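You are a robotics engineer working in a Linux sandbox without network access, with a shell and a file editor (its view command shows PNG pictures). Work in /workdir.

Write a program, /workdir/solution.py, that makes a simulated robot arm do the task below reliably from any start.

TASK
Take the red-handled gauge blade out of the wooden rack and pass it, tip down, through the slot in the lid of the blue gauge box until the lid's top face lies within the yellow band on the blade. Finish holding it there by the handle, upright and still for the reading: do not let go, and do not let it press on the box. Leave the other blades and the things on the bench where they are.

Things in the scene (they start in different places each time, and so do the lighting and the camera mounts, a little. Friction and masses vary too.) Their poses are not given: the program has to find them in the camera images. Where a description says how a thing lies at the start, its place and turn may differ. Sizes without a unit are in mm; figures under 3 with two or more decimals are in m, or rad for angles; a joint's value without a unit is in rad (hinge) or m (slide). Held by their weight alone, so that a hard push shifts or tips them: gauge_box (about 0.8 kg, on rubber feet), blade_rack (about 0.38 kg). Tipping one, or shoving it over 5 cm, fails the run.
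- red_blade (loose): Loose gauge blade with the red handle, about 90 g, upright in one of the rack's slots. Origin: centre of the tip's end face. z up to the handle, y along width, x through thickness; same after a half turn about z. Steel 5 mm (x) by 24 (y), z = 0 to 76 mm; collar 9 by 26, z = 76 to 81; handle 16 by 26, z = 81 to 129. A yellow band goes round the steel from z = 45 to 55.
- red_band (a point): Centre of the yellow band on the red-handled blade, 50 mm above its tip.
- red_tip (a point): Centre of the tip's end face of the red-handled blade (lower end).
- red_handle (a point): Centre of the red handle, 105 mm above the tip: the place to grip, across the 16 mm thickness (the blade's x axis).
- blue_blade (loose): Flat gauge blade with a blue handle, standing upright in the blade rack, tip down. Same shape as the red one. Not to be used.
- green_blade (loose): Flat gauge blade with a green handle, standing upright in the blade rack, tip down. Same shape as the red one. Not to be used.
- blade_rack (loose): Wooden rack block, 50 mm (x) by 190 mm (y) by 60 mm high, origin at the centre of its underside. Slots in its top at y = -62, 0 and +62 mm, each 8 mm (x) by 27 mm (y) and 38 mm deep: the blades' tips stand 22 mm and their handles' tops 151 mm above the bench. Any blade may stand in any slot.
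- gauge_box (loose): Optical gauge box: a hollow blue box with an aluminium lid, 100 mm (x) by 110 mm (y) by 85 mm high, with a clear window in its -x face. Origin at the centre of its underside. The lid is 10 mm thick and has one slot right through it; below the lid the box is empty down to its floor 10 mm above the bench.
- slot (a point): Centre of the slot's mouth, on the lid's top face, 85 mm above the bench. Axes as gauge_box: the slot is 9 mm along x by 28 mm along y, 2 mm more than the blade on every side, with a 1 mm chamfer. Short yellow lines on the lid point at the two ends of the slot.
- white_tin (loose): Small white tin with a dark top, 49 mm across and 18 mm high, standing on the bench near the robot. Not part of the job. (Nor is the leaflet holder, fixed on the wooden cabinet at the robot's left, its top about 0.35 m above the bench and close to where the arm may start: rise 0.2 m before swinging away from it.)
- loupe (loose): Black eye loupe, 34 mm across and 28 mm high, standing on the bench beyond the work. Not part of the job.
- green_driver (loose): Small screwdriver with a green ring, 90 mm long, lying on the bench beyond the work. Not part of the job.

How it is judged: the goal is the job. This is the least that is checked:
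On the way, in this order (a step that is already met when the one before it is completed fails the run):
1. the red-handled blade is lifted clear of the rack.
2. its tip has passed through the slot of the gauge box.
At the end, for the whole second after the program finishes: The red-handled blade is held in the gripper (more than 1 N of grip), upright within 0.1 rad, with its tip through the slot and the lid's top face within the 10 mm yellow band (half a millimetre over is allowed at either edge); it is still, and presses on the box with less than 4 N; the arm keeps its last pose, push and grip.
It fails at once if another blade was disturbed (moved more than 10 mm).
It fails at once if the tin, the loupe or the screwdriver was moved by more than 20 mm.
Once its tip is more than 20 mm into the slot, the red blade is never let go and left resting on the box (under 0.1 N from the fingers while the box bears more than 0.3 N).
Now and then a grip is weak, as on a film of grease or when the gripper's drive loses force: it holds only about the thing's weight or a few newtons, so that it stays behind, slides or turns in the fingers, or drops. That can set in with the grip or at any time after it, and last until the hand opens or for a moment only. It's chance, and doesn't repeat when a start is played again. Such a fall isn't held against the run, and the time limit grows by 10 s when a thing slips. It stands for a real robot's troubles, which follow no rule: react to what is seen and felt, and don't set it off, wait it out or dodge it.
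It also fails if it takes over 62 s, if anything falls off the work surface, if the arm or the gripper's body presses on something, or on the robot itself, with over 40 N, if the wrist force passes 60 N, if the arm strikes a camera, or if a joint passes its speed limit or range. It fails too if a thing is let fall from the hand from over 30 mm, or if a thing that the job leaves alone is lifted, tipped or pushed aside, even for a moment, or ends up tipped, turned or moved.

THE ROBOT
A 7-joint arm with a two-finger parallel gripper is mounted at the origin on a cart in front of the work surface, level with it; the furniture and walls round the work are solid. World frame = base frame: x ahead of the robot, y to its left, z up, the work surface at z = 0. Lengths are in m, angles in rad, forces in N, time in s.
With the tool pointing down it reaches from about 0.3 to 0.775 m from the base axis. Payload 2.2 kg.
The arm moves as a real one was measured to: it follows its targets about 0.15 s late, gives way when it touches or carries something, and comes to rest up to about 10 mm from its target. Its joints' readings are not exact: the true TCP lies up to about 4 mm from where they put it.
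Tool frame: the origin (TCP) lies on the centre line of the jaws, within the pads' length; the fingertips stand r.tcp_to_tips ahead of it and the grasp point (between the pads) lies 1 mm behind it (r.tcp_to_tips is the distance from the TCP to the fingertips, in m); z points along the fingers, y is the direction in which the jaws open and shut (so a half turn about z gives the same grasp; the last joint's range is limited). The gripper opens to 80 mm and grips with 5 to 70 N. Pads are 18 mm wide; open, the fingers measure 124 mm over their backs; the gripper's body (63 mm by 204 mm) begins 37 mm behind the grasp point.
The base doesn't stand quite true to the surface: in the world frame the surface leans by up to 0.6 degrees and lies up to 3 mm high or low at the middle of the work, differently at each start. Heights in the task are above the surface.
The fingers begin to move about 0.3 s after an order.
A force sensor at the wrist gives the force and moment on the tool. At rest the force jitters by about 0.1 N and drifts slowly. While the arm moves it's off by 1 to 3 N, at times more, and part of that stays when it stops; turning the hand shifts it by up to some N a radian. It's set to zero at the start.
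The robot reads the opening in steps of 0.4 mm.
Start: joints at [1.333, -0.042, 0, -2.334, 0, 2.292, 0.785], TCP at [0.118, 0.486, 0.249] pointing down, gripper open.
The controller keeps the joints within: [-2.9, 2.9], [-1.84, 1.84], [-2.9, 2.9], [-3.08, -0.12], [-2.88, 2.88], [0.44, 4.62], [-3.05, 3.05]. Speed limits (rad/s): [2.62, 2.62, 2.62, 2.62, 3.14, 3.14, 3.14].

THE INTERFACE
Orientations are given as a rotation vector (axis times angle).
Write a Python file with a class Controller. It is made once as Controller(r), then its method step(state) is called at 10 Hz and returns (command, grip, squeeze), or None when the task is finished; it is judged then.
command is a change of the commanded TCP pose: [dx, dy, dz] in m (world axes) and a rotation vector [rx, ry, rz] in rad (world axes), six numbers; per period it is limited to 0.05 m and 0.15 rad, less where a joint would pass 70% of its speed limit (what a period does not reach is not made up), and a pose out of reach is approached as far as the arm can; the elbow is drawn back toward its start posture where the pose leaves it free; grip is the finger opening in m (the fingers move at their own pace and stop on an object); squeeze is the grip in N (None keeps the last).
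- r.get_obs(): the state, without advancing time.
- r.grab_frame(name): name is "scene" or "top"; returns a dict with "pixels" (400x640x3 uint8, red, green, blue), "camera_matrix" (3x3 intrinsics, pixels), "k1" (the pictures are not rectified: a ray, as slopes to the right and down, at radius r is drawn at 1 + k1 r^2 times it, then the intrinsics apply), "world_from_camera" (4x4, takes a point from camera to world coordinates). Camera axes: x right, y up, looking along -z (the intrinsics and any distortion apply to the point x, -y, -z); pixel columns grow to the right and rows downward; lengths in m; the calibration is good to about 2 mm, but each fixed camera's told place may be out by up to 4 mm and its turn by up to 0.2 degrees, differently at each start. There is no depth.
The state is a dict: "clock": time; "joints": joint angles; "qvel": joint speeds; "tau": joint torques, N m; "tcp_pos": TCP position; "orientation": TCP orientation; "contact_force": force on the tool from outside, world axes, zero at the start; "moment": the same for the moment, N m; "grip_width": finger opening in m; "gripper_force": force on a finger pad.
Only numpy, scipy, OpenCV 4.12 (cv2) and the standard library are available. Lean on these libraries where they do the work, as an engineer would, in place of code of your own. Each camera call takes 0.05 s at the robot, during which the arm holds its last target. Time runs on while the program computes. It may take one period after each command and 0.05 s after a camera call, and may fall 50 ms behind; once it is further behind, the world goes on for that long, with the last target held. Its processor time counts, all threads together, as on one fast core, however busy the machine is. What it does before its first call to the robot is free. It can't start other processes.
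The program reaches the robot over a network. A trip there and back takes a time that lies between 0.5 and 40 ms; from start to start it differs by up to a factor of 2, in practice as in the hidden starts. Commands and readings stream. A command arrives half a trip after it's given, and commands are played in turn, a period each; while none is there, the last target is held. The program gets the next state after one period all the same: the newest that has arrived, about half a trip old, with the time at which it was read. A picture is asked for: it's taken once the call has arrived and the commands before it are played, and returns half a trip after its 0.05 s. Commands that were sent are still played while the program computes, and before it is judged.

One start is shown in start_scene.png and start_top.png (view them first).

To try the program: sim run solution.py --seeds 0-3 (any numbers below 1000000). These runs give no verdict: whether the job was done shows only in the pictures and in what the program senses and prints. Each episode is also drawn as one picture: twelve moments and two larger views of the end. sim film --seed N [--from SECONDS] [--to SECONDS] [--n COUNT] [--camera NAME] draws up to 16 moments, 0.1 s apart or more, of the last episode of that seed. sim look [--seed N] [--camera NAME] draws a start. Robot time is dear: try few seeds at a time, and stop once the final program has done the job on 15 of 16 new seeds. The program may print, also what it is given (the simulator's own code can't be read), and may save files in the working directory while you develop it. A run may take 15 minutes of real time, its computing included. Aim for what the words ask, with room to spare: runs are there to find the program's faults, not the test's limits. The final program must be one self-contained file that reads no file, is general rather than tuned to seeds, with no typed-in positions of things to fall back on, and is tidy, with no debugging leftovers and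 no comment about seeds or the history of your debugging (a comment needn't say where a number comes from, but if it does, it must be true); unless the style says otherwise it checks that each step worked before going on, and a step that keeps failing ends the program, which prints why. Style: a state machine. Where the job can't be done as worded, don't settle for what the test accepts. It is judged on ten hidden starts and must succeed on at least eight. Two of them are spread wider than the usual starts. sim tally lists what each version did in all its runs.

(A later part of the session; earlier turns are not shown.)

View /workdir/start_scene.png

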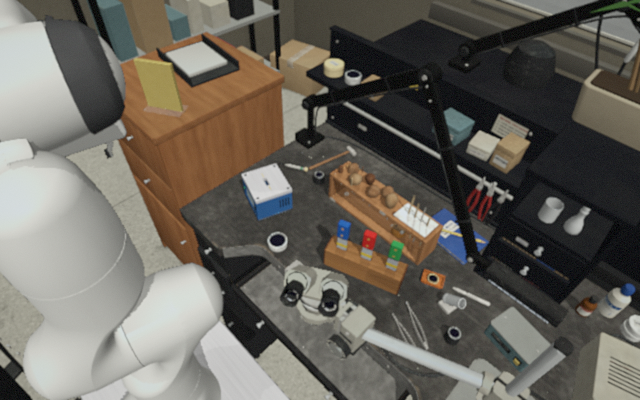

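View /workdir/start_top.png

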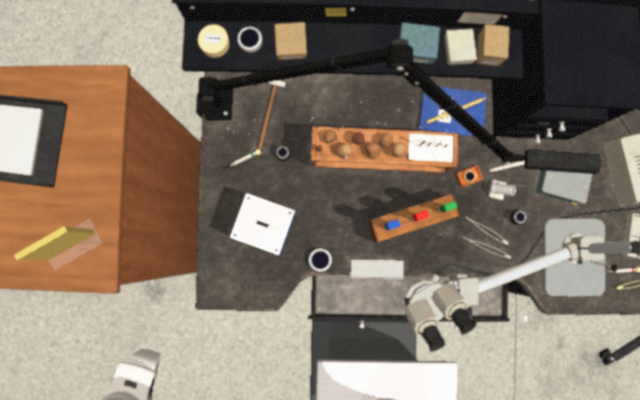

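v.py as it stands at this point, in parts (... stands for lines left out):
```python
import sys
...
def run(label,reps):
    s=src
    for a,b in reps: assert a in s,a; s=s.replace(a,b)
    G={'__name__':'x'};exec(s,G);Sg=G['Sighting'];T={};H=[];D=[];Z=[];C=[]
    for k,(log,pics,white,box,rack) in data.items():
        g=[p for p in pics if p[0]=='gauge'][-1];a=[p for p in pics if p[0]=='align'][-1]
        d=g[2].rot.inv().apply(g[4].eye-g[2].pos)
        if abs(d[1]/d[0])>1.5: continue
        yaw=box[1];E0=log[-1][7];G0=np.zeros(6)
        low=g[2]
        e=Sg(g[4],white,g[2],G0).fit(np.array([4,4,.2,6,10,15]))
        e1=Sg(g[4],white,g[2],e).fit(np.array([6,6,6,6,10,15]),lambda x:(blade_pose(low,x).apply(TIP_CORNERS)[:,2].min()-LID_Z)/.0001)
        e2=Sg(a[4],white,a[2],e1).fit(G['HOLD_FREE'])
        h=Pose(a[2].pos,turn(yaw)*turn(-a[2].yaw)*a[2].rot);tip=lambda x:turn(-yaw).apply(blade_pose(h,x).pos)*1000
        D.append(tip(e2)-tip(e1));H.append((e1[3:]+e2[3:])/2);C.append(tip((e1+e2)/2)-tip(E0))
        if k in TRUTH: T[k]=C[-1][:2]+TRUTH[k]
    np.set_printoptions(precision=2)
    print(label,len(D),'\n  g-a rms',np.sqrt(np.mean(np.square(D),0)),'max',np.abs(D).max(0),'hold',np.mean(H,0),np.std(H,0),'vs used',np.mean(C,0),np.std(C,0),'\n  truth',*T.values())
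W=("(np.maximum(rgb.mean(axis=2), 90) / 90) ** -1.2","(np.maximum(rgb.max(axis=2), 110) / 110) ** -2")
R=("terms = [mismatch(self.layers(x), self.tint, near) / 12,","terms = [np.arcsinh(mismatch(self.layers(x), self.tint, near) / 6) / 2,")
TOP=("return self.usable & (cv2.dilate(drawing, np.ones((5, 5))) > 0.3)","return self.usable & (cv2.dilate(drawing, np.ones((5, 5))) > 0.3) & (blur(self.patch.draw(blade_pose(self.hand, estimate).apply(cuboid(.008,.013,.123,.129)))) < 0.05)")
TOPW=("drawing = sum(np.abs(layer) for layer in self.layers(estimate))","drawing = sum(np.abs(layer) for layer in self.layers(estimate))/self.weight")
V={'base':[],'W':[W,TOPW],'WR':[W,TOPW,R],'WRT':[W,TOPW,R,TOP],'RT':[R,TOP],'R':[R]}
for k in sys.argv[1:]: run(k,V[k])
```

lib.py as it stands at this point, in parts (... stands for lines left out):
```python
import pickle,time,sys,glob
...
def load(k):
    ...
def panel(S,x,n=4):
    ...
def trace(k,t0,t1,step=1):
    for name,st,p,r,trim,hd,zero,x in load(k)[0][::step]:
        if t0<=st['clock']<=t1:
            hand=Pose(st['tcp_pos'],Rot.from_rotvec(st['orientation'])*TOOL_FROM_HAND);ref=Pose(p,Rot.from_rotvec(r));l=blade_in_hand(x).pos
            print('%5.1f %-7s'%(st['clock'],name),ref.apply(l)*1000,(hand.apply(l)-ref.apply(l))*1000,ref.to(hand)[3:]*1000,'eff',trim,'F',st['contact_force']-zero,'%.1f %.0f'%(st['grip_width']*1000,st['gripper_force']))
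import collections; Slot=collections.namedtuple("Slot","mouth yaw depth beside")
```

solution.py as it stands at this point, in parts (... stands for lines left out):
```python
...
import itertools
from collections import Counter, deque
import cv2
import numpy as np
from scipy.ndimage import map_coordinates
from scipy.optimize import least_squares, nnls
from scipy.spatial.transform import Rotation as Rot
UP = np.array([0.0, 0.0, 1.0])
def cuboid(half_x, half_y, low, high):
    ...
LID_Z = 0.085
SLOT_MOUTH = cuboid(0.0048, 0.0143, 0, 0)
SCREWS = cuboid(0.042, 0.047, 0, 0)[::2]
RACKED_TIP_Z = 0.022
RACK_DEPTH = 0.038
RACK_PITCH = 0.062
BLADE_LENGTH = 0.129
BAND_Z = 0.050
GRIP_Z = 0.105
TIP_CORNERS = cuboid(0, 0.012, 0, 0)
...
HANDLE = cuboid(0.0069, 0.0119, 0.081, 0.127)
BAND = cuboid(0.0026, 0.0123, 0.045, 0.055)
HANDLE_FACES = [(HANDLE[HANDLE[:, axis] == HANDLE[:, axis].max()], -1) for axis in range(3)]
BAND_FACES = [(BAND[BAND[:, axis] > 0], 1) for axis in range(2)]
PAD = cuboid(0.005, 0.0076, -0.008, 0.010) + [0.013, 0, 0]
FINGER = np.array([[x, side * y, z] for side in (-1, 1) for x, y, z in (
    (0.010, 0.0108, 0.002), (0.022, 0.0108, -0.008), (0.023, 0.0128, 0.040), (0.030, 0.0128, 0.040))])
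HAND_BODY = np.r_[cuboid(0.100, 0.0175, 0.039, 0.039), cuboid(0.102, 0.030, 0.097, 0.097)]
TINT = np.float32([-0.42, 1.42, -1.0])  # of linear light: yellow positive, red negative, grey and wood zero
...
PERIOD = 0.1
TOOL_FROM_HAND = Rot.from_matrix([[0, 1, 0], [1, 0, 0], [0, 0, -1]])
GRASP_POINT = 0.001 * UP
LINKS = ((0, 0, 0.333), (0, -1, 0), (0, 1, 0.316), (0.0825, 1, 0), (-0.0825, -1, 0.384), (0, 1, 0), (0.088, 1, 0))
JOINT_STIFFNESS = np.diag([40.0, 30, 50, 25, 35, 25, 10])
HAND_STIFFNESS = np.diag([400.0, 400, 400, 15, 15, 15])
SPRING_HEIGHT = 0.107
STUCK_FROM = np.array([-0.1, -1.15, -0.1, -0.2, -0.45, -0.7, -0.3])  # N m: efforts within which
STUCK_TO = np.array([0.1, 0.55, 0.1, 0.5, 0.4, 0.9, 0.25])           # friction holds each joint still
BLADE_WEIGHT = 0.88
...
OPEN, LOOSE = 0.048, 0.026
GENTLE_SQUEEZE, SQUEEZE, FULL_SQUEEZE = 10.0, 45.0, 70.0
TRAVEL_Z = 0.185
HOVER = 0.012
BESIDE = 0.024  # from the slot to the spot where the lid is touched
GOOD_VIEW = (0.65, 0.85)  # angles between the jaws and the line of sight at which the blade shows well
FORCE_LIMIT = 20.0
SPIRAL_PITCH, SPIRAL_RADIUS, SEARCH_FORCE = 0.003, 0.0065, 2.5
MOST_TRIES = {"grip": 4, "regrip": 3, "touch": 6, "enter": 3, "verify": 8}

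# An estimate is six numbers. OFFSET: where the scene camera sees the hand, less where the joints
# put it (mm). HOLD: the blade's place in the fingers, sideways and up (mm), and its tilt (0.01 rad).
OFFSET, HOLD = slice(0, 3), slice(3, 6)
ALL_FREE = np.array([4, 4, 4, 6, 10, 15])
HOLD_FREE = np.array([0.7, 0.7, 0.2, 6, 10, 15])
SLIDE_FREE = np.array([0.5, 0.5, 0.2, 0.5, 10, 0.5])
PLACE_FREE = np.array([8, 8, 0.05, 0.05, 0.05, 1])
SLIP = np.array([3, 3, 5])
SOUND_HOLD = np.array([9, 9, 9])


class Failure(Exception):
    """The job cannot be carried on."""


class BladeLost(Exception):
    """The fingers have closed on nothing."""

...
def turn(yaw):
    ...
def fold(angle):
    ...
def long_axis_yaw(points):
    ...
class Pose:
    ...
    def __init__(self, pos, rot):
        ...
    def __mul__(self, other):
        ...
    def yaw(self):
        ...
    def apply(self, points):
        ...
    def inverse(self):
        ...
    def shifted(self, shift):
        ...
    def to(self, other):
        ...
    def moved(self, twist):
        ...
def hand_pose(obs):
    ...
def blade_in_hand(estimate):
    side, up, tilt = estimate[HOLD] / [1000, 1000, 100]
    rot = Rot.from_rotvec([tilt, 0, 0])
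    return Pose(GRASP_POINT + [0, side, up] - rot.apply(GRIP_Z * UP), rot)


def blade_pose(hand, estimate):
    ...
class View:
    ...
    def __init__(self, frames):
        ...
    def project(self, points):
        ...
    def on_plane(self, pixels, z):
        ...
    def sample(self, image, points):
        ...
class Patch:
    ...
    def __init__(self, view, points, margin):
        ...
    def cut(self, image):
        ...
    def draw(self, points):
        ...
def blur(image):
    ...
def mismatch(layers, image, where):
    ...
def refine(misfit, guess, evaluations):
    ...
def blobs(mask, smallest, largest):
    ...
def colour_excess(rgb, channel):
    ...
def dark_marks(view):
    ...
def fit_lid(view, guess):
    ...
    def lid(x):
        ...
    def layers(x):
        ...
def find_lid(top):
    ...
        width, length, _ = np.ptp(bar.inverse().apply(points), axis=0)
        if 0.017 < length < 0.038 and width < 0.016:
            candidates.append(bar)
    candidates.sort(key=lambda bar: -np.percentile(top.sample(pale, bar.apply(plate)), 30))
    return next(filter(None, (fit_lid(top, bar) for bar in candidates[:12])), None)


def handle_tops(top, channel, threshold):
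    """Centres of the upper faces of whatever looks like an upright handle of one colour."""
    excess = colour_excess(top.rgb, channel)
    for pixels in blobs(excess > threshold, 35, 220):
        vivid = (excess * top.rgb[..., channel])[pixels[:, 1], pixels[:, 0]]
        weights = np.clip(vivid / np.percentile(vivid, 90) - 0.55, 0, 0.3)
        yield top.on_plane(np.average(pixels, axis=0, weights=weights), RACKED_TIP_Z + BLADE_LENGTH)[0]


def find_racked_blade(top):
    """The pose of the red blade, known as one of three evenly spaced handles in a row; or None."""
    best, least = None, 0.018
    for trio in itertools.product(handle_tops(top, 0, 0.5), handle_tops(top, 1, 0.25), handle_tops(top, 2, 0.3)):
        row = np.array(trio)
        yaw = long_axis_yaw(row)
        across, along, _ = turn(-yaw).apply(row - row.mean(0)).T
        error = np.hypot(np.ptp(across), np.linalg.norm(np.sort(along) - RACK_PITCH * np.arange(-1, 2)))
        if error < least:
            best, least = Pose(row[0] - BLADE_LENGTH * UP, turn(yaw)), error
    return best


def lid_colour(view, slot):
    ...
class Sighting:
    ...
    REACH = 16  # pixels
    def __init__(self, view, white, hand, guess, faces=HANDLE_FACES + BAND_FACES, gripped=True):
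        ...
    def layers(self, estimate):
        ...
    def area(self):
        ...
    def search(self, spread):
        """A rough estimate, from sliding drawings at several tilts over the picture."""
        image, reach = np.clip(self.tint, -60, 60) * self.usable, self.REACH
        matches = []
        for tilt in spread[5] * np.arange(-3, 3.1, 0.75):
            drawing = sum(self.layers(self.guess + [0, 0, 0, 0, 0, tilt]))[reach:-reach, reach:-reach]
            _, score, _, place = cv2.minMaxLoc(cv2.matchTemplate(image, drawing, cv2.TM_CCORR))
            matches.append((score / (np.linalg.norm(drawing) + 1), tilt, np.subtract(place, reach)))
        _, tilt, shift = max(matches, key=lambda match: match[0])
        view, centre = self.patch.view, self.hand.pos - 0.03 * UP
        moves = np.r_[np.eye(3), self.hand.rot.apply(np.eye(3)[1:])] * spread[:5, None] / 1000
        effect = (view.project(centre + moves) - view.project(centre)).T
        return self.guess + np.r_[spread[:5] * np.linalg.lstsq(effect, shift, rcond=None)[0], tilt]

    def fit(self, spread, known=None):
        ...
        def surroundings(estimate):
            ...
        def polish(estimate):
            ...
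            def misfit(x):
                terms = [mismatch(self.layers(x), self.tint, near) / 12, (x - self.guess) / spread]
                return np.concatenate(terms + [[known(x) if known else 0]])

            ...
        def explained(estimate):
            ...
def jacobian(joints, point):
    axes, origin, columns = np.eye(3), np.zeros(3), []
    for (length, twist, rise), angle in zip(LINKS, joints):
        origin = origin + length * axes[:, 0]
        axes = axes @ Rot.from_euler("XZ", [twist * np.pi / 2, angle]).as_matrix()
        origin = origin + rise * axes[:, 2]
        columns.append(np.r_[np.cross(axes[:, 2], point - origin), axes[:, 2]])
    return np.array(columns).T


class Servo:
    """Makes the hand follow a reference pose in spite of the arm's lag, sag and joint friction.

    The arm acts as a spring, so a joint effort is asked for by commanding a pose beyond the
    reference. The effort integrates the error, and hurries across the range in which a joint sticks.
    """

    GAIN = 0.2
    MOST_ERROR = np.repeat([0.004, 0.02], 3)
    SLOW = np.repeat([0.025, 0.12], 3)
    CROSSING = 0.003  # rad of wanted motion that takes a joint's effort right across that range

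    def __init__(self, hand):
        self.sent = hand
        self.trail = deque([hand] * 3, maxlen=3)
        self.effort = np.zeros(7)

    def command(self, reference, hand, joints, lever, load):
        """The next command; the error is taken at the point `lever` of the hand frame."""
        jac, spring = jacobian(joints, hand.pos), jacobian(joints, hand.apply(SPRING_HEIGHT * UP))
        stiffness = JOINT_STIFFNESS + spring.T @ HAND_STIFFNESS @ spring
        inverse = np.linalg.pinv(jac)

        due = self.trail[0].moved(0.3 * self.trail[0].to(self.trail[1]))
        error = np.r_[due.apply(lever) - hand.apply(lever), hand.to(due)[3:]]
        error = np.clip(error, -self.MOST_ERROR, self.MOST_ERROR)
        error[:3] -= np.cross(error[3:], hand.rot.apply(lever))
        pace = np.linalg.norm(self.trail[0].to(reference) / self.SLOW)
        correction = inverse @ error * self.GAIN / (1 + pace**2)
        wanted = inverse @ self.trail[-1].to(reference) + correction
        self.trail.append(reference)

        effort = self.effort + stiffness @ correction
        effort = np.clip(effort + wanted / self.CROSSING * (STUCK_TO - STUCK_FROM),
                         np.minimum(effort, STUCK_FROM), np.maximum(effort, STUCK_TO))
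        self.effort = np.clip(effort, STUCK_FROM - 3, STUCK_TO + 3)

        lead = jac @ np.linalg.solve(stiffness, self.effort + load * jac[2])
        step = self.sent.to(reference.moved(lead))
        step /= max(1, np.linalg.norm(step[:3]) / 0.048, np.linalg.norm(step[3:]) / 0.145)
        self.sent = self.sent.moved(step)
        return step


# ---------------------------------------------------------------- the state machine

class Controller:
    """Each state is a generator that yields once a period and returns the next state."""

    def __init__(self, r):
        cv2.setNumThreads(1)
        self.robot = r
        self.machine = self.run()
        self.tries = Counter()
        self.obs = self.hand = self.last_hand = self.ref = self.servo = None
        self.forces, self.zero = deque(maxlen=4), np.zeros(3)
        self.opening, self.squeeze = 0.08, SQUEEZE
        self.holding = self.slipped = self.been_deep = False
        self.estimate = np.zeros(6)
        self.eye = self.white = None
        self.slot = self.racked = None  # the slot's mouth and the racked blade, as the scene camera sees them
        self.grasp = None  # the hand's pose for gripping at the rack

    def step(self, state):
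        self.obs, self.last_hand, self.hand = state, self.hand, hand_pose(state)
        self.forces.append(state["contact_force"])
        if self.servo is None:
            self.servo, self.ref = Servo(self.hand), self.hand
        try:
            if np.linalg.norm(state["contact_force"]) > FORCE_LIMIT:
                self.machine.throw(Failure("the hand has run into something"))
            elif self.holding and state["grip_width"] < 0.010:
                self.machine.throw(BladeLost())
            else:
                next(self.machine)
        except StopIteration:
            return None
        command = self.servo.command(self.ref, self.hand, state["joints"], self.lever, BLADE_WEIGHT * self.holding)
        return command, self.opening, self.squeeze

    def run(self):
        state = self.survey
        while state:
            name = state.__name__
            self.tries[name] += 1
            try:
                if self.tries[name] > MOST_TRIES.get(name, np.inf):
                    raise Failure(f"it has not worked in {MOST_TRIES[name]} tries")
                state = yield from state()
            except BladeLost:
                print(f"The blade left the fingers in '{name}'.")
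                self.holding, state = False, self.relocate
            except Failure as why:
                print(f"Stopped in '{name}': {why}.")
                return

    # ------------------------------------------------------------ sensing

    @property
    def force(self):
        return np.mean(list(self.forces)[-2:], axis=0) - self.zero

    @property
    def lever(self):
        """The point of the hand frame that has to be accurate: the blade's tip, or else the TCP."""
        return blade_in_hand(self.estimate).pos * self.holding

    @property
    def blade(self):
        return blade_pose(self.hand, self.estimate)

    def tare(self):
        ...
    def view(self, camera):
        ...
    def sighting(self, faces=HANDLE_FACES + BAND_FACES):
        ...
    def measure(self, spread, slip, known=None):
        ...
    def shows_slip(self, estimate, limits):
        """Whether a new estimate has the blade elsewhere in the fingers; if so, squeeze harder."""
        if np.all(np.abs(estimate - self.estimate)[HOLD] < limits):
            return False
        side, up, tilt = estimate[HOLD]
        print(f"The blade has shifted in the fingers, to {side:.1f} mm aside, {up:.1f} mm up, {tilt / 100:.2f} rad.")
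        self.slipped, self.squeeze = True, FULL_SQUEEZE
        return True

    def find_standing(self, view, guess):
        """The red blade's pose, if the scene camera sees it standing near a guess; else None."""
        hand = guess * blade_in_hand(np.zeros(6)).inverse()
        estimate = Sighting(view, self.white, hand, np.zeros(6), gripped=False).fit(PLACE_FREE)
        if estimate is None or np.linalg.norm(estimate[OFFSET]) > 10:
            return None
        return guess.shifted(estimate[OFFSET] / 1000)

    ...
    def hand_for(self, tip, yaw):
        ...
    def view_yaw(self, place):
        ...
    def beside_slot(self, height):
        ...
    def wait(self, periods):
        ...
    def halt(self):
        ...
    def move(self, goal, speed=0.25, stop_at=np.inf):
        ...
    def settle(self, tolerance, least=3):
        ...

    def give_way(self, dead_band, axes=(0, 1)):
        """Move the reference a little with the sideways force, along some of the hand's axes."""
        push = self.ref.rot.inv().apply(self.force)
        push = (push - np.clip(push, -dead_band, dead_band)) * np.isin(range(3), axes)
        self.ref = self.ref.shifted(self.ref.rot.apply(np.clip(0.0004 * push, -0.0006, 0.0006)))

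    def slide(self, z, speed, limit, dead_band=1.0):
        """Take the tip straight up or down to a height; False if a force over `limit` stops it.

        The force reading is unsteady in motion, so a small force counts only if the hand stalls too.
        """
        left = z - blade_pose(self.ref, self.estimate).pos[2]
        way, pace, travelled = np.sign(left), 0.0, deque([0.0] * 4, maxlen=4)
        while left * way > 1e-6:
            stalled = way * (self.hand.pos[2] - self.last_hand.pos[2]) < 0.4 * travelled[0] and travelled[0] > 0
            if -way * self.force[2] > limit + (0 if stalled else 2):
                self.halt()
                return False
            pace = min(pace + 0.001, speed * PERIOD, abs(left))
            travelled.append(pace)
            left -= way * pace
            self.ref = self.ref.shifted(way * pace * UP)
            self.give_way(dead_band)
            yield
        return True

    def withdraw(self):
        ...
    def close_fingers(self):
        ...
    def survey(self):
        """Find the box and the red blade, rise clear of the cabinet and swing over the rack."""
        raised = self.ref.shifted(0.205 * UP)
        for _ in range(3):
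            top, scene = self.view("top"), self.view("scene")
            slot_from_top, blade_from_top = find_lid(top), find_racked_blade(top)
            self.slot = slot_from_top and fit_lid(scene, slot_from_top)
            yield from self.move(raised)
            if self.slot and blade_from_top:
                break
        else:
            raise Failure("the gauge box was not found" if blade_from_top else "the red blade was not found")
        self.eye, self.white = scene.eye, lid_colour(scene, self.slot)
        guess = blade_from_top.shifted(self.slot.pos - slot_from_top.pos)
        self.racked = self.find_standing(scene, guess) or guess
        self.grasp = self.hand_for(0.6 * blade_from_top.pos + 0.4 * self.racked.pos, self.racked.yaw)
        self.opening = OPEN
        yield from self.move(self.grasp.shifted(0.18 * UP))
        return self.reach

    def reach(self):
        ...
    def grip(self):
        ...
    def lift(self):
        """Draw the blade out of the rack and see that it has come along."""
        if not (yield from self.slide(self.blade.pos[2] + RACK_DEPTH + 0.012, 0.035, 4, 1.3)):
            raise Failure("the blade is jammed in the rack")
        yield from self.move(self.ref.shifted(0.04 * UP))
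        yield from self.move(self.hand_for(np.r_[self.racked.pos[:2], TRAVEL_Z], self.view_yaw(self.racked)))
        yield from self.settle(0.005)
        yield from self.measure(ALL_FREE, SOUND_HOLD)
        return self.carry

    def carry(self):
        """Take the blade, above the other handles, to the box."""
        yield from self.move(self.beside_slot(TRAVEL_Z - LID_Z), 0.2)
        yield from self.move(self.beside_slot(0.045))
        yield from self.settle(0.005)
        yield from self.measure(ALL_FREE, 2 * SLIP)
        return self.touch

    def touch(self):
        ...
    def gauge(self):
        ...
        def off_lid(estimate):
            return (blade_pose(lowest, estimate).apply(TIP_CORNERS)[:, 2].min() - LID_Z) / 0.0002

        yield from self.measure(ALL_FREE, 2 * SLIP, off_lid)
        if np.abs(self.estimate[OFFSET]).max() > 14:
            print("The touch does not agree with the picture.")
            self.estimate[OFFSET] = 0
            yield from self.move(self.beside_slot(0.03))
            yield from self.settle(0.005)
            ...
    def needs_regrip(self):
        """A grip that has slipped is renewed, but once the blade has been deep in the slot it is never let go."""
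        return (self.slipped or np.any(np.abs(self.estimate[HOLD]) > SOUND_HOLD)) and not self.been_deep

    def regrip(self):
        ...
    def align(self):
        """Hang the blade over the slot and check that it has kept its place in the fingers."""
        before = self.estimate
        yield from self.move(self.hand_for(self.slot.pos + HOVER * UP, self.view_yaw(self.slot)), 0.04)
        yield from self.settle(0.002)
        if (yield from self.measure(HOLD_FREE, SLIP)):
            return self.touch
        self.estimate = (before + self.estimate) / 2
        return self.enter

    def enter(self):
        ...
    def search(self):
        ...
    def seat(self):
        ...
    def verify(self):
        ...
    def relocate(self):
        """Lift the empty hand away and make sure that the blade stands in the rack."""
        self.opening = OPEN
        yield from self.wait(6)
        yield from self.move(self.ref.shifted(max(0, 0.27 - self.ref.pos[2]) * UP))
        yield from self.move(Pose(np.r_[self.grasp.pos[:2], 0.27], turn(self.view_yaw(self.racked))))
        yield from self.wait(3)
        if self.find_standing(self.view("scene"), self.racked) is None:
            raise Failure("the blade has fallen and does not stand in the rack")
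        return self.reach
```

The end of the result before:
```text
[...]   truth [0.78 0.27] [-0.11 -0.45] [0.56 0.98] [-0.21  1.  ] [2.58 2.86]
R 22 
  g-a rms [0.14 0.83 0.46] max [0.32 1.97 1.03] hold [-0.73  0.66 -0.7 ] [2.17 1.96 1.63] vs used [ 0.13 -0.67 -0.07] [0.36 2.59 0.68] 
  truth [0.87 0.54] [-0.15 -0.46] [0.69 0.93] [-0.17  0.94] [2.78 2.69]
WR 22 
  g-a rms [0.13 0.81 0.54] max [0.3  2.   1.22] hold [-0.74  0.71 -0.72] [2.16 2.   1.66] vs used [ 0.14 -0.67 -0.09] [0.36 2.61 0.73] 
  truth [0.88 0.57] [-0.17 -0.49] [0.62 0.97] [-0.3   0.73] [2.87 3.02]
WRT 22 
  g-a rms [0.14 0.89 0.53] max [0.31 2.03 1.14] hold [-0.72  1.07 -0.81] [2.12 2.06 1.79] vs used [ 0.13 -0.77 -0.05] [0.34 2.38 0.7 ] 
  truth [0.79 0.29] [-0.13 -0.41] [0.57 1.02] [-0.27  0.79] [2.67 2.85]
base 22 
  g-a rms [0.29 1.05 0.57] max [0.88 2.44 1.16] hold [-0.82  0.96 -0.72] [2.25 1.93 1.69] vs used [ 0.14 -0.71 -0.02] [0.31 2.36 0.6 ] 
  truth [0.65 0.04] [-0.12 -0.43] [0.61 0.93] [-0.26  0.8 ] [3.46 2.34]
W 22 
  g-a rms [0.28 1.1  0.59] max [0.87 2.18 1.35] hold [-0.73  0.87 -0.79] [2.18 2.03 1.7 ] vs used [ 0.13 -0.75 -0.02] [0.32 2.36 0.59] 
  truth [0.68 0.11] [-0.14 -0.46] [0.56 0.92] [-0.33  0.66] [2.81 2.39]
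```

```bash
cd /workdir; cp v.py ev.py; cat > v.py <<'E'
SRC='solution.py';exec(open('lib.py').read())
for f in sorted(glob.glob('d/r*.pkl')):
    log,pics,white,box,rack=load(f[3:-4]);g=Pose(box[0],turn(box[1]));o=[]
    for name,c,hand,x,v in pics[2:]:
        if name in('verify','relocate'):continue
        e=fit_lid(v,g);o.append(None if e is None else g.inverse().apply(e.pos)[:2]*1000)
    print(f,*o)
log,pics,white,box,rack=load('0.4207');g=Pose(box[0],turn(box[1]));cols=[]
G=np.stack(np.meshgrid(np.arange(-60,60.1,.3),np.arange(-65,65.1,.3),[0],indexing='ij'),-1)
for name,c,hand,x,v in [pics[i] for i in(1,3,4,7)]:
    im=np.stack([v.sample(v.rgb[...,k],g.apply(G.reshape(-1,3)/1000)).reshape(G.shape[:2]) for k in(2,1,0)],-1).astype(np.uint8).copy()
    for p in [*SCREWS,np.zeros(3)]: cv2.circle(im,(int(p[1]*3333+216.7),int(p[0]*3333+200)),2,(0,0,255),-1)
    cols.append(im)
cv2.imwrite('pics/a.png',np.hstack(cols))
E
python3 v.py; sim tally | tail -8
```

View /workdir/pics/a.png

```text
d/r0.3672.pkl [-0. -0.] [-0.7 -0.4] [-0.4  0.4] [0.3 0.4]
d/r0.3787.pkl [-0.  0.] [0.9 0.7] [0.4 0.2] [-1.1 -1.2]
d/r0.3811.pkl [-0.  0.] [ 0.1 -0.1] [0.1 0.1] [0.2 0. ]
d/r0.3814.pkl [ 0. -0.] [-0.1 -0.2] [-0.1 -0.2] [0.9 0.4]
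d/r0.3817.pkl [-0.  0.] [-0.  0.] [ 0.  -0.1] None
d/r0.3851.pkl [ 0. -0.] [0.1 0.1] [ 0.1 -0. ] [0.8 0.4]
d/r0.3855.pkl [-0. -0.] [ 0.1 -0.1] [ 0.1 -0.1] [ 0.  -0.1] [0.  0.1] [0.7 0. ]
d/r0.3863.pkl [-0.   0.1] [-0.2  0.5] [-0.  -0.8] [-0.3  0.6]
d/r0.3873.pkl [-0.5  0.2] [-0.  0.] [-0.  0.] [ 1.  -0.2]
d/r0.3891.pkl [-0.  0.] [-0.4  0.2] [0.1 0.1] [ 0.7 -0.2]
d/r0.3911.pkl [-0.  -0.2] [-0.2 -0.1] [-0.   0.3] [0.1 0. ]
d/r0.3916.pkl [ 0. -0.] [ 0. -0.] [ 0.1 -0.4] [ 1.5 -0.2]
d/r0.3954.pkl [0. 0.] [-0.1  0.1] [-0.1  0. ] [-0.2 -0. ]
d/r0.4039.pkl [ 0. -0.] [-0.3  0.1] [-0.3  0.1] [-0.4 -0. ] [-0.4 -0.3] [-0.1 -0.3]
d/r0.4041.pkl [-0. -0.] [-0.1  0. ] [-0.2 -0.1] [ 0.4 -0.2]
d/r0.4049.pkl [0. 0.] [-1. -0.] [-0.8  0.3] [0.3 0.4]
d/r0.4067.pkl [-0.   0.2] [-0.9 -0.6] [-0.5 -1. ] [0.3 0.6]
d/r0.4074.pkl [ 0. -0.] [-0.  -0.1] [-0.1 -0.1] [ 0.2 -0. ]
d/r0.4076.pkl [0. 0.] [-0.1  0.4] [0.  0.4] None
d/r0.4172.pkl [ 0. -0.] [-0.4  0.1] [-0.3  0. ] [-0.1 -0. ]
d/r0.4197.pkl [-0.  0.] [-0.2 -0.2] [-0.2 -0.1] [0.7 0.1]
d/r0.4207.pkl [-0.  0.] [-0.  -0.1] [ 0. -0.] [0. 0.] [ 0.1 -0. ] [1.1 0.5]
d/r0.4213.pkl [ 0.  -0.1] [ 0.2 -0.2] [-0.1 -0.2] [ 0.  -0.1]
version 6, dev.py: 8 runs, on seeds 4-11; peak wrist force 8 N, highest fall 0 mm, largest shift of a thing to be left alone 1 mm
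version 7, dev.py: 6 runs, on seeds 10-15; peak wrist force 2 N, highest fall 0 mm, largest shift of a thing to be left alone 2 mm
version 8, f_stay.py: 1 runs, on seeds 16; peak wrist force 2 N, highest fall 0 mm, largest shift of a thing to be left alone 0 mm
version 9, f_slide.py: 1 runs, on seeds 17; peak wrist force 2 N, highest fall 0 mm, largest shift of a thing to be left alone 0 mm
version 10, f_miss.py: 1 runs, on seeds 18; peak wrist force 3 N, highest fall 0 mm, largest shift of a thing to be left alone 0 mm
version 11, f_deep.py: 1 runs, on seeds 19; peak wrist force 2 N, highest fall 0 mm, largest shift of a thing to be left alone 0 mm
version 12, f_m.py: 6 runs, on seeds 18-23; peak wrist force 12 N, highest fall 0 mm, largest shift of a thing to be left alone 1 mm
The program as it stands hasn't run.
```

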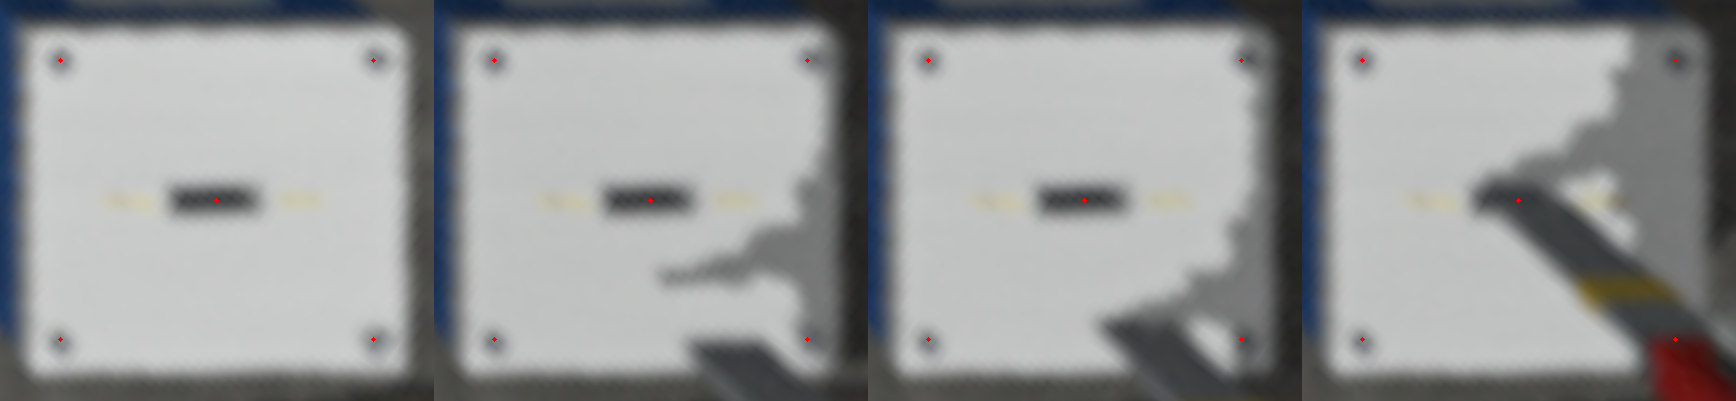

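```bash
cd /workdir; cat > v.py <<'E'
SRC='solution.py';exec(open('lib.py').read())
cols=[]
for k in('0.4207','0.3672','0.4067'):
  log,pics,white,box,rack=load(k)
  for want in('gauge','align'):
    i=[i for i,p in enumerate(pics) if p[0]==want][-1];name,c,hand,x,v=pics[i];x=pics[i+1][3] if want=='gauge' else log[-1][7]
    b=blade_pose(hand,x);p=v.project(b.apply(.06*UP)).astype(int);Z=13
    im=cv2.resize(v.rgb[p[1]-28:p[1]+32,p[0]-22:p[0]+22,::-1]*1.25,None,fx=Z,fy=Z,interpolation=cv2.INTER_CUBIC).clip(0,255).astype(np.uint8)
    for P in(b.apply(cuboid(.0025,.012,0,0)),b.apply(BAND),b.apply(cuboid(.008,.013,.081,.129)),Pose(box[0],turn(box[1])).apply(SLOT_MOUTH)):
      for q in v.project(P): cv2.circle(im,tuple(((q-p+[22,28]+.5)*Z).astype(int).tolist()),2,(255,255,0),-1)
    cols.append(im);print(x,hand.rot.as_rotvec()*100)
cv2.imwrite('pics/a.png',np.vstack([np.hstack(cols[::2]),np.hstack(cols[1::2])]))
E
python3 v.py
```

View /workdir/pics/a.png

```text
[ 4.6  5.4 -2.3 -2.5 -1.1  2.1] [ -0.9  -0.1 -16. ]
[ 3.8  5.2 -2.3 -2.7 -0.1  2.1] [ -2.   -0.1 -16. ]
[ 1.4 -0.9 -1.4 -1.9  1.6 -0.7] [ 1.1 -0.1 19.5]
[ 1.2 -1.  -1.4 -1.8  1.8 -1.6] [ 0.9 -0.1 19.6]
[-0.2  0.6 -2.7  2.5  3.7 -3. ] [ 2.8 -0.  11.7]
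[-0.2  0.7 -2.8  2.5  3.8 -3. ] [ 3.2  0.  11.6]
```

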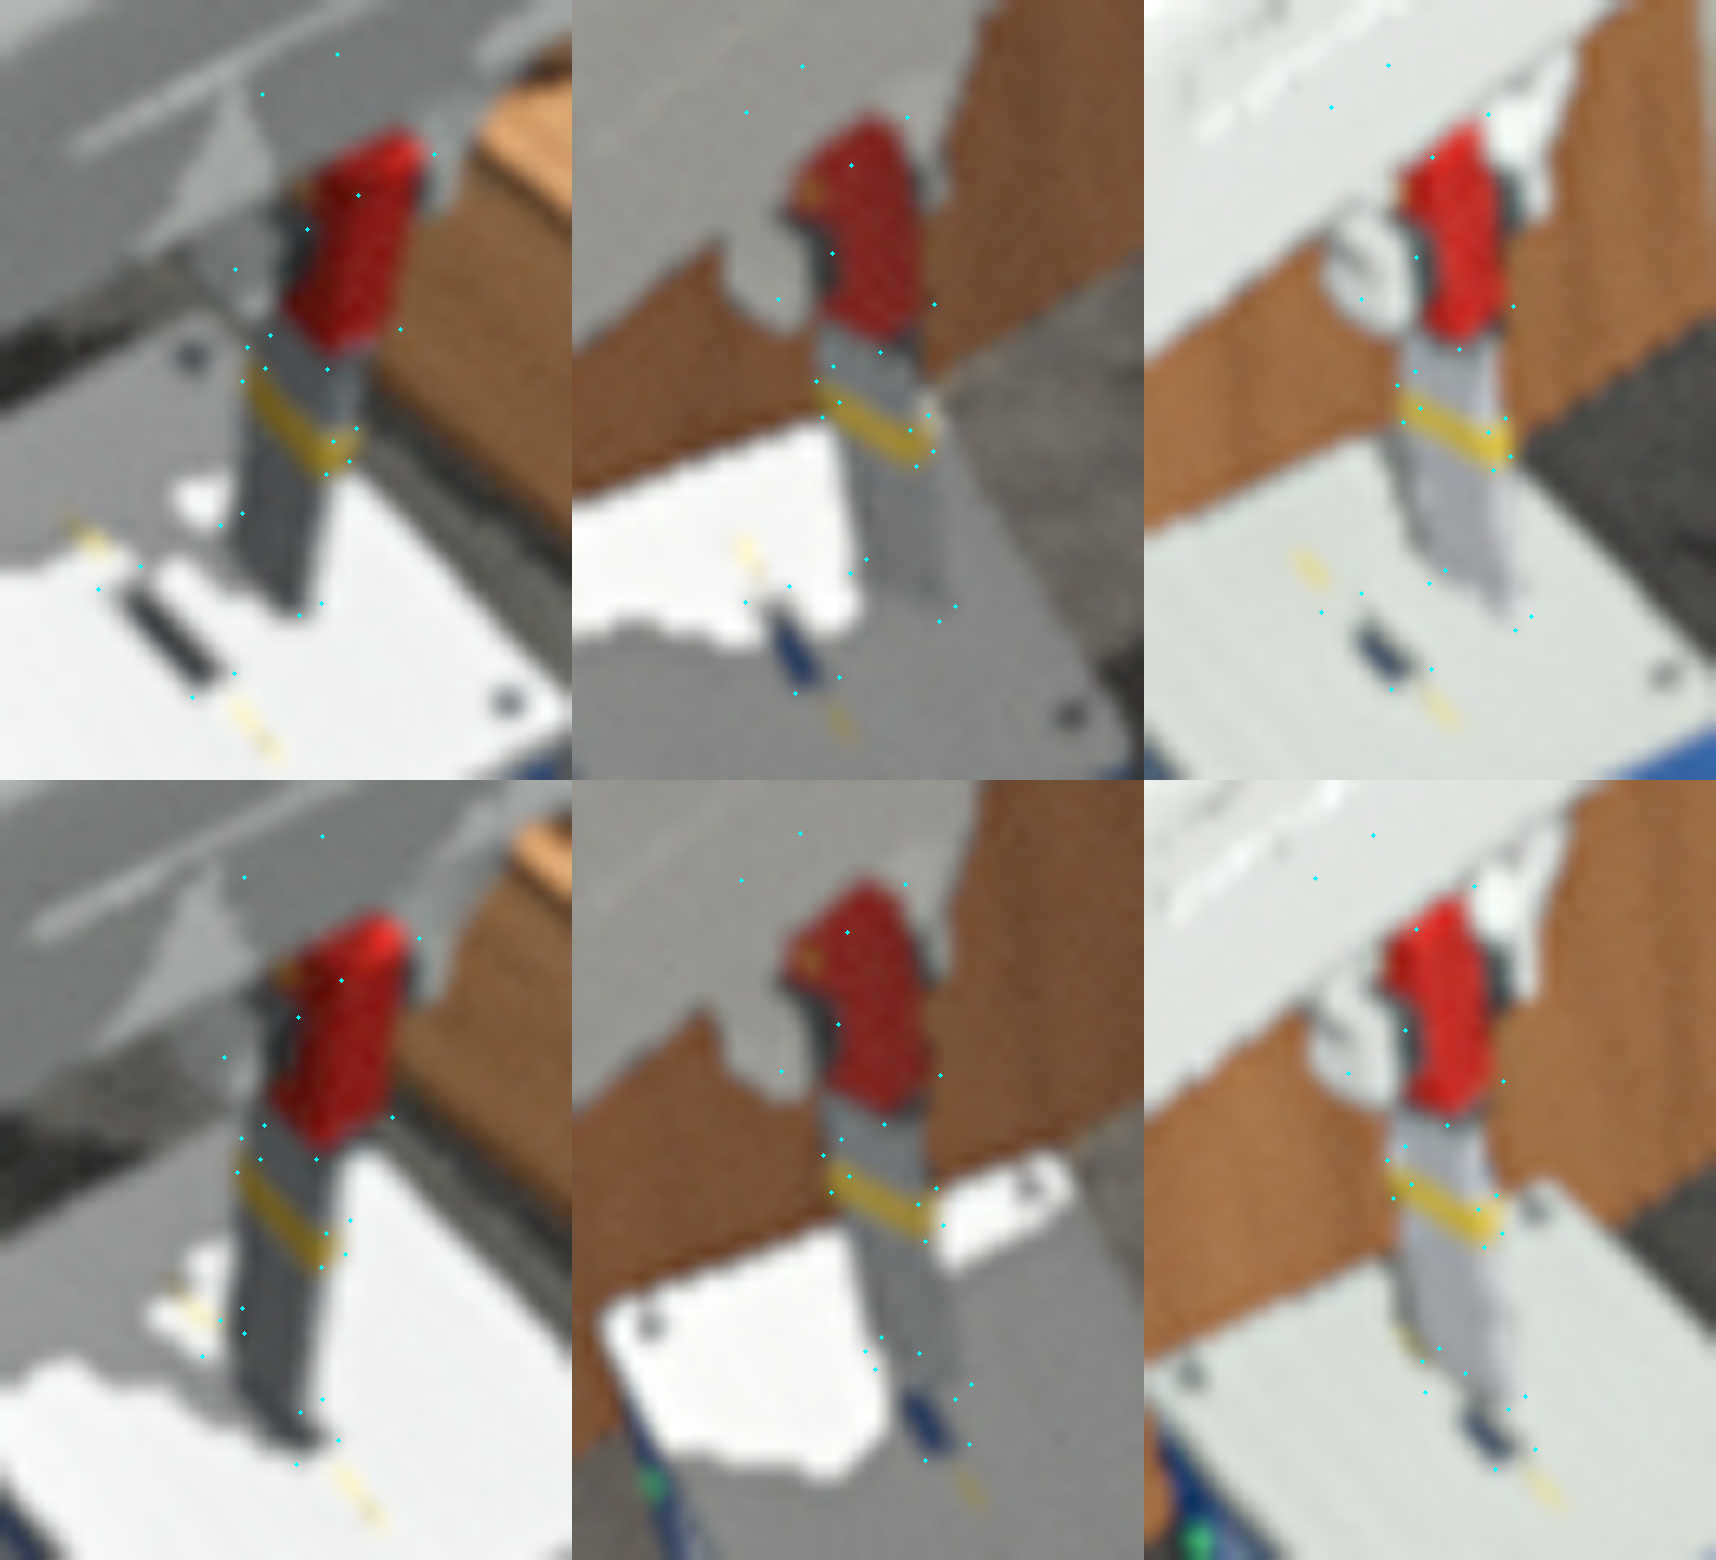

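```bash
cd /workdir; python3 - <<'E'
s=open('solution.py').read()
def rep(a,b):
    global s
    assert s.count(a)==1,a
    s=s.replace(a,b)
rep("terms = [mismatch(self.layers(x), self.tint, near) / 12, (x - self.guess) / spread]","terms = [np.arcsinh(mismatch(self.layers(x), self.tint, near) / 6) / 2, (x - self.guess) / spread]")
open('solution.py','w').write(s)
E
cat > v.py <<'E'
SRC='solution.py';exec(open('lib.py').read())
TRUTH={'0.3672':(.6,-.2),'0.3811':(-.2,-.5),'0.4067':(-.4,.5),'0.4207':(3,1.9),'0.3873':(.5,.8)}
for f in sorted(glob.glob('d/r*.pkl')):
    k=f[3:-4];log,pics,white,box,rack=load(k);E0=log[-1][7];o=[]
    for name,c,hand,x,v in pics:
        if name not in('lift','carry','gauge','align'):continue
        S=Sighting(v,white,hand,E0);e=S.fit(np.array([4,4,.2,6,10,15]));near=S.usable&(cv2.dilate(sum(np.abs(l) for l in S.layers(e)),np.ones((5,5)))>.3)
        def mis(p):
            S.hand=hand*Pose([0,0,0],Rot.from_rotvec([0,p[6]/100,0]))
            return np.r_[np.arcsinh(mismatch(S.layers(p[:6]),S.tint,near)/6)/2,(p[:6]-e)/[4,4,.2,6,10,15],p[6]/10]
        p=refine(mis,np.r_[e,0],12);o.append(p[5:])
    print(k,TRUTH.get(k,''),*o)
E
python3 v.py
```

```text
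0.3672 (0.6, -0.2) [-1.2  0.7] [-3.2  1.3] [-0.6  0. ] [-2.4  0.2]
0.3787  [-2.4 -0.1] [-0.6 -0.3] [-2.  -0.8] [-2.3 -0.8]
0.3811 (-0.2, -0.5) [-0.2 -1.3] [-1.4  0. ] [-1.2  0. ] [-0.4 -0. ]
0.3814  [ 0.6 -1. ] [-2.3 -1.1] [-2.6 -1.9] [-2.5 -0.6]
0.3817  [ 0.6 -4.1] [-0.8 -1.2] [-0.7 -2.4] [-1.1 -1.8]
0.3851  [ 0.8 -0.8] [ 1.2 -0. ] [ 1.6 -0.3] [ 1.7 -0.6]
0.3855  [ 0.9 -1. ] [ 1.9 -0.9] [ 1.6 -0.5] [ 1.6 -0.2] [ 2.2 -1.1] [ 2.5 -1. ]
0.3863  [-4.2  3.5] [-2.4  0.7] [-3.5  1.1] [-1.9  0.6]
0.3873 (0.5, 0.8) [-1.4  0.3] [-1.5 -0.1] [ 1.1 -1.5] [-0.  -0.7]
0.3891  [-2.2 -0.2] [-3.   0.7] [-0.2 -0.4] [-0.9 -0.2]
0.3911  [0.3 1.1] [-1.3  1. ] [-0.2  1.5] [-0.7  0.8]
0.3916  [ 1.9 -1.2] [ 1.  -0.6] [ 1.3 -0.6] [ 3.2 -0.9]
0.3954  [-1.2 -3.6] [-0.6 -3.8] [-1.1 -4.1] [-0.6 -3.6]
0.4039  [-18.3  -0.4] [-17.2  -0.5] [-17.8  -0.6] [-0.5 -0.5] [ 1.2 -0.9]
0.4041  [-0.3  1.2] [-0.1  0.8] [1.5 0.6] [1.2 0.4]
0.4049  [-0.5  0.8] [-1.7 -0.2] [-3.4 -0.2] [-3.6 -0.5]
0.4067 (-0.4, 0.5) [-2.8  0. ] [-2.4 -0.5] [-2.9 -0.4] [-2.4 -0.2]
0.4074  [-2.7  1. ] [-0.1  0.7] [-1.   0.9] [0.2 0.2]
0.4076  [-1.2  2.5] [-3.3  2.8] [-0.8  2.4] [-2.   2.3]
0.4172  [-2.8  1.4] [-0.9  1.4] [-2.7  1.5] [-3.5  1.8]
0.4197  [-2.1 -2.8] [-0.3 -2.2] [ 0.1 -2.8] [ 0.3 -2.5]
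0.4207 (3, 1.9) [1.5 6.2] [0.4 5.8] [0.4 5.8] [-0.5  4.3] [-0.3  4.2]
0.4213  [-0.2  0.2] [-0.2 -0.2] [ 0.5 -0.5] [-0.3 -0.5]
```

```bash
cd /workdir; python3 - <<'E'
s=open('solution.py').read()
def rep(a,b):
    global s
    assert s.count(a)==1,a
    s=s.replace(a,b)
a=s.index("# An estimate is six");b=s.index("class Failure")
s=s[:a]+'''# An estimate is seven numbers. OFFSET: where the scene camera sees the hand, less where the joints
# put it (mm). HOLD: the blade's place in the fingers, sideways and up (mm), and its tilts about the
# hand's x and y (0.01 rad). The *_FREE arrays say how far a fit may take each from its guess.
OFFSET, HOLD = slice(0, 3), slice(3, 7)
NOMINAL = np.zeros(7)
LEVEL_FREE = np.array([5, 5, 0.1, 6, 10, 15, 4])
ALL_FREE = np.array([6, 6, 6, 6, 10, 15, 4])
HOLD_FREE = np.array([0.7, 0.7, 0.1, 6, 10, 15, 2])
SLIDE_FREE = np.array([0.5, 0.5, 0.1, 0.5, 10, 0.5, 0.5])
PLACE_FREE = np.array([8, 8, 0.05, 0.05, 0.05, 1, 1])
SLIP = np.array([3, 3, 5, 5])
SOUND_HOLD = np.array([9, 9, 9, 9])


'''+s[b:]
rep('''    side, up, tilt = estimate[HOLD] / [1000, 1000, 100]
    rot = Rot.from_rotvec([tilt, 0, 0])''','''    side, up, tilt_x, tilt_y = estimate[HOLD] / [1000, 1000, 100, 100]
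    rot = Rot.from_rotvec([tilt_x, tilt_y, 0])''')
rep("[0, 0, 0, 0, 0, tilt]","[0, 0, 0, 0, 0, tilt, 0]")
rep("rcond=None)[0], tilt]","rcond=None)[0], tilt, 0]")
rep("self.estimate = np.zeros(6)","self.estimate = NOMINAL.copy()")
s=s.replace("np.zeros(6)","NOMINAL")
s=s.replace("self.measure(ALL_FREE, SOUND_HOLD)","self.measure(LEVEL_FREE, SOUND_HOLD)").replace("self.measure(ALL_FREE, 2 * SLIP)","self.measure(LEVEL_FREE, 2 * SLIP)")
rep("- LID_Z) / 0.0002","- LID_Z) / 0.0001")
rep('''        side, up, tilt = estimate[HOLD]
        print(f"The blade has shifted in the fingers, to {side:.1f} mm aside, {up:.1f} mm up, {tilt / 100:.2f} rad.")''','''        side, up, *tilts = estimate[HOLD]
        print(f"The blade has shifted in the fingers: {side:.1f} mm aside, {up:.1f} mm up, "
              f"tilted {np.hypot(*tilts) / 100:.2f} rad.")''')
# handle finder
rep('''def handle_tops(top, channel, threshold):''','''def handle_tops(top, channel, thresholds):''')
rep('''    for pixels in blobs(excess > threshold, 35, 220):
        vivid = (excess * top.rgb[..., channel])[pixels[:, 1], pixels[:, 0]]
''','''    for pixels in itertools.chain(*(blobs(excess > threshold, 25, 220) for threshold in thresholds)):
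        rows, cols = pixels.T[::-1]
        vivid = excess[rows, cols] * top.rgb[rows, cols, channel]
''')
rep("    for trio in itertools.product(handle_tops(top, 0, 0.5), handle_tops(top, 1, 0.25), handle_tops(top, 2, 0.3)):\n","""    for trio in itertools.product(*(handle_tops(top, *colour) for colour in enumerate(HANDLE_THRESHOLDS))):
""")
rep("TINT = np","HANDLE_THRESHOLDS = ((0.45, 0.55), (0.15, 0.28), (0.15, 0.3))  # colour excess of red, green and blue\nTINT = np")
# weak grip
rep('''    @property
    def blade(self):''','''    def grip_weak(self):
        return self.holding and self.obs["gripper_force"] < 0.3 * SQUEEZE

    @property
    def blade(self):''')
rep("def slide(self, z, speed, limit, dead_band=1.0):","def slide(self, z, speed, limit, dead_band=1.0, unless=lambda: False):")
rep('''False if a force over `limit` stops it.''','''False if `unless` or a force over `limit` stops it.''')
rep("if -way * self.force[2] > limit + (0 if stalled else 2):","if -way * self.force[2] > limit + (0 if stalled else 2) or unless():")
rep('''        if not (yield from self.slide(self.blade.pos[2] + RACK_DEPTH + 0.012, 0.035, 4, 1.3)):
            raise Failure("the blade is jammed in the rack")
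        yield from self.move(self.ref.shifted(0.04 * UP))
''','''        start = self.blade.pos[2]
        if not (yield from self.slide(start + RACK_DEPTH, 0.035, 4, 1.3, unless=self.grip_weak)):
            print("The grip has gone weak." if self.grip_weak() else "The blade sticks in the rack.")
            yield from self.slide(start, 0.025, 2)
            return self.relocate
        yield from self.slide(start + RACK_DEPTH + 0.045, 0.05, np.inf, np.inf)
''')
rep('''        self.opening = OPEN
        yield from self.wait(6)
''','''        self.holding, self.opening = False, OPEN
        yield from self.wait(6)
''')
rep('''"""Lift the empty hand away and make''','''"""Open the hand, lift it away and make''')
rep('''        return (self.slipped or np.any(np.abs(self.estimate[HOLD]) > SOUND_HOLD)) and not self.been_deep''','''        unsound = self.slipped or self.grip_weak() or np.any(np.abs(self.estimate[HOLD]) > SOUND_HOLD)
        return unsound and not self.been_deep''')
rep('''"""A grip that has slipped is renewed, but once the blade has been deep in the slot it is never let go."""''','''"""A weak or slipped grip is renewed, but a blade that has been deep in the slot is never let go."""''')
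rep('''        if (yield from self.measure(HOLD_FREE, SLIP)):''','''        if (yield from self.measure(HOLD_FREE, SLIP)) or self.needs_regrip():''')
open('solution.py','w').write(s)

s=open('ev.py').read()
s=s.replace("E0=log[-1][7];G0=np.zeros(6)","E0=np.r_[log[-1][7],0][:7];G0=np.zeros(7)").replace("np.array([4,4,.2,6,10,15])","G['LEVEL_FREE']").replace("np.array([6,6,6,6,10,15])","G['ALL_FREE']").replace("'WR':[W,TOPW,R],'WRT':[W,TOPW,R,TOP],'RT':[R,TOP],'R':[R]","'T':[TOP]")
open('ev.py','w').write(s)
E
sed -i 's/blade_in_hand(x)/blade_in_hand(np.r_[x,0])/' lib.py
export OMP_NUM_THREADS=1; for a in base W T; do python3 ev.py $a > "o_$a.txt" 2>&1 & done; wait; cat o_*.txt; rm o_*.txt
cat > v.py <<'E'
SRC='solution.py';exec(open('lib.py').read())
import copy
VS=[]
for f in sorted(glob.glob('d/s*.pkl')):
    D=pickle.load(open(f,'rb'));VS.append((f,View(D[1]['top'][:2]),View(D[1]['scene'][:2])))
for f in sorted(glob.glob('d/r*.pkl')):
    p=load(f[3:-4])[1];VS.append((f,p[0][4],p[1][4]))
for f,t,s in VS:
    o=[];t0=time.process_time()
    for g in(1,.5,.8,1.12,1.25):
        t2,s2=copy.copy(t),copy.copy(s);t2.rgb=np.clip(t.rgb*g,0,255);s2.rgb=np.clip(s.rgb*g,0,255)
        b=find_racked_blade(t2);l=find_lid(t2);l2=l and fit_lid(s2,l)
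        if g==1:b0,l0=b,l2
        o.append('%s/%s'%('%.1f,%.1f'%(np.linalg.norm(b.pos-b0.pos)*1000,np.degrees(b.yaw-b0.yaw)) if b else 'NOBLADE','%.1f'%(np.linalg.norm(l2.pos-l0.pos)*1000) if l2 else 'NOLID' if l else 'NOTOPLID'))
    print(f,*o[1:],'%.2f'%((time.process_time()-t0)/5))
E
python3 v.py
```

```text
T 22 
  g-a rms [0.6  0.92 0.6 ] max [1.19 2.56 1.47] hold [-0.78  1.14 -1.13  0.46] [2.19 2.05 1.9  1.85] vs used [-0.16 -0.98 -0.04] [1.11 2.6  0.72] 
  truth [-0.12 -0.18] [-1.13 -1.28] [1.06 1.33] [-0.21  0.97] [1.04 1.55]
W 22 
  g-a rms [0.52 0.9  0.61] max [1.5  2.02 1.35] hold [-0.81  0.57 -0.5  -0.25] [2.13 1.91 1.63 1.78] vs used [ 0.25 -0.57 -0.03] [1.13 2.33 0.73] 
  truth [0.76 0.37] [0.39 0.25] [1.15 1.26] [0.18 1.13] [0.26 1.29]
base 22 
  g-a rms [0.5  0.86 0.64] max [1.44 1.92 1.34] hold [-0.8   0.52 -0.52 -0.2 ] [2.17 1.79 1.6  1.77] vs used [ 0.24 -0.57 -0.05] [1.12 2.39 0.76] 
  truth [0.64 0.31] [0.4  0.32] [1.12 1.23] [0.31 1.31] [0.26 1.37]
d/s0.pkl 0.1,0.0/0.0 0.0,-0.0/0.0 0.1,0.0/0.0 0.6,0.2/NOLID 0.08
d/s1.pkl 0.3,0.1/0.0 0.1,0.0/0.0 0.4,0.1/0.0 0.5,0.2/0.0 0.08
d/s2.pkl 0.0,0.0/0.0 0.0,0.0/0.0 0.4,0.0/0.0 1.4,0.2/0.1 0.08
d/s22.pkl 0.2,0.1/0.0 0.0,-0.0/0.0 0.8,-0.8/NOLID 2.1,-2.3/NOLID 0.09
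d/s3.pkl 0.1,-0.1/0.0 0.0,-0.0/0.0 0.2,-0.1/0.0 1.1,0.0/0.0 0.08
d/s4.pkl 0.0,-0.0/0.0 0.0,-0.0/0.0 0.3,0.0/0.0 1.2,0.4/NOLID 0.08
d/s5.pkl 0.1,-0.0/0.0 0.0,-0.0/0.0 0.0,0.1/0.0 0.7,-0.0/NOLID 0.08
d/s6.pkl 0.6,0.2/0.0 0.7,0.3/0.0 0.4,0.2/0.0 0.4,0.1/0.0 0.07
d/s7.pkl 0.1,0.0/0.0 0.0,0.0/0.0 0.1,-0.0/0.1 1.1,0.1/0.0 0.07
d/s8.pkl 0.9,0.2/0.0 1.1,0.2/0.0 0.8,-0.1/0.1 6.1,-1.6/NOLID 0.10
d/s9.pkl 0.2,-0.0/0.0 0.1,-0.0/0.0 0.3,-0.0/0.0 0.6,0.1/0.1 0.07
d/r0.3672.pkl 0.1,0.0/0.0 0.0,0.0/0.0 0.1,0.0/0.0 0.7,-0.1/NOLID 0.08
d/r0.3787.pkl 0.1,-0.0/0.0 0.0,0.0/0.0 0.1,-0.0/0.0 1.0,0.1/0.0 0.07
d/r0.3811.pkl 0.1,-0.0/0.0 0.0,-0.0/0.0 0.1,0.0/0.0 0.6,0.0/NOLID 0.08
d/r0.3814.pkl 0.4,-0.0/0.0 0.2,0.0/0.0 0.2,-0.1/0.0 0.6,-0.1/0.0 0.07
d/r0.3817.pkl 0.3,-0.1/0.0 0.1,-0.0/0.0 0.1,-0.0/0.0 0.8,-0.2/0.1 0.08
d/r0.3851.pkl 0.1,0.0/0.0 0.0,-0.0/0.0 0.3,-0.1/0.0 0.9,-0.9/NOLID 0.08
d/r0.3855.pkl 0.0,-0.0/0.0 0.0,0.0/0.0 0.0,0.1/0.0 0.6,-0.0/NOLID 0.07
d/r0.3863.pkl 0.2,-0.1/0.0 0.0,0.0/0.0 0.8,-0.2/0.0 1.6,0.2/0.0 0.07
d/r0.3873.pkl 0.0,-0.0/0.0 0.0,-0.0/0.0 0.1,0.0/0.0 0.6,-0.0/0.2 0.07
d/r0.3891.pkl 1.0,0.2/0.0 0.4,-0.1/0.0 0.8,-0.0/0.1 0.8,-0.0/NOLID 0.08
d/r0.3911.pkl 0.2,-0.0/0.0 0.1,-0.0/0.0 0.3,0.0/0.0 0.6,0.1/0.1 0.07
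d/r0.3916.pkl 0.0,-0.0/0.0 0.1,-0.0/0.0 0.4,0.0/0.0 1.4,0.2/0.1 0.08
d/r0.3954.pkl 0.3,-0.2/0.0 0.1,-0.0/0.0 0.2,-0.2/0.0 0.7,-0.1/0.1 0.08
d/r0.4039.pkl 0.4,-0.1/0.0 0.1,-0.0/0.0 0.2,-0.1/0.0 0.1,0.0/0.0 0.07
d/r0.4041.pkl 0.6,0.2/0.0 0.7,0.3/0.0 0.3,0.1/0.0 0.3,0.0/0.0 0.07
d/r0.4049.pkl 0.2,0.1/0.0 0.0,0.0/0.0 0.1,-0.0/0.0 1.0,-0.3/0.1 0.07
d/r0.4067.pkl 0.4,0.0/0.0 0.2,-0.0/0.0 0.1,0.0/0.0 0.1,-0.0/0.0 0.08
d/r0.4074.pkl 0.3,-0.0/0.0 0.1,0.0/0.0 0.1,0.0/0.0 0.4,0.1/NOLID 0.08
d/r0.4076.pkl 0.1,0.0/0.0 0.0,-0.0/0.0 0.1,0.0/0.0 0.6,0.2/NOLID 0.07
d/r0.4172.pkl 0.3,-0.1/0.0 0.1,-0.0/0.0 0.2,-0.0/0.0 1.2,-0.3/0.2 0.07
d/r0.4197.pkl 0.1,-0.0/0.0 0.0,-0.0/0.0 0.3,-0.0/0.0 1.3,0.4/NOLID 0.08
d/r0.4207.pkl 0.1,-0.1/0.0 0.0,0.0/0.0 0.1,0.0/0.0 0.3,0.0/0.0 0.07
d/r0.4213.pkl 0.2,0.1/0.0 0.0,-0.0/0.0 0.3,0.1/0.0 0.5,0.2/0.0 0.08
```

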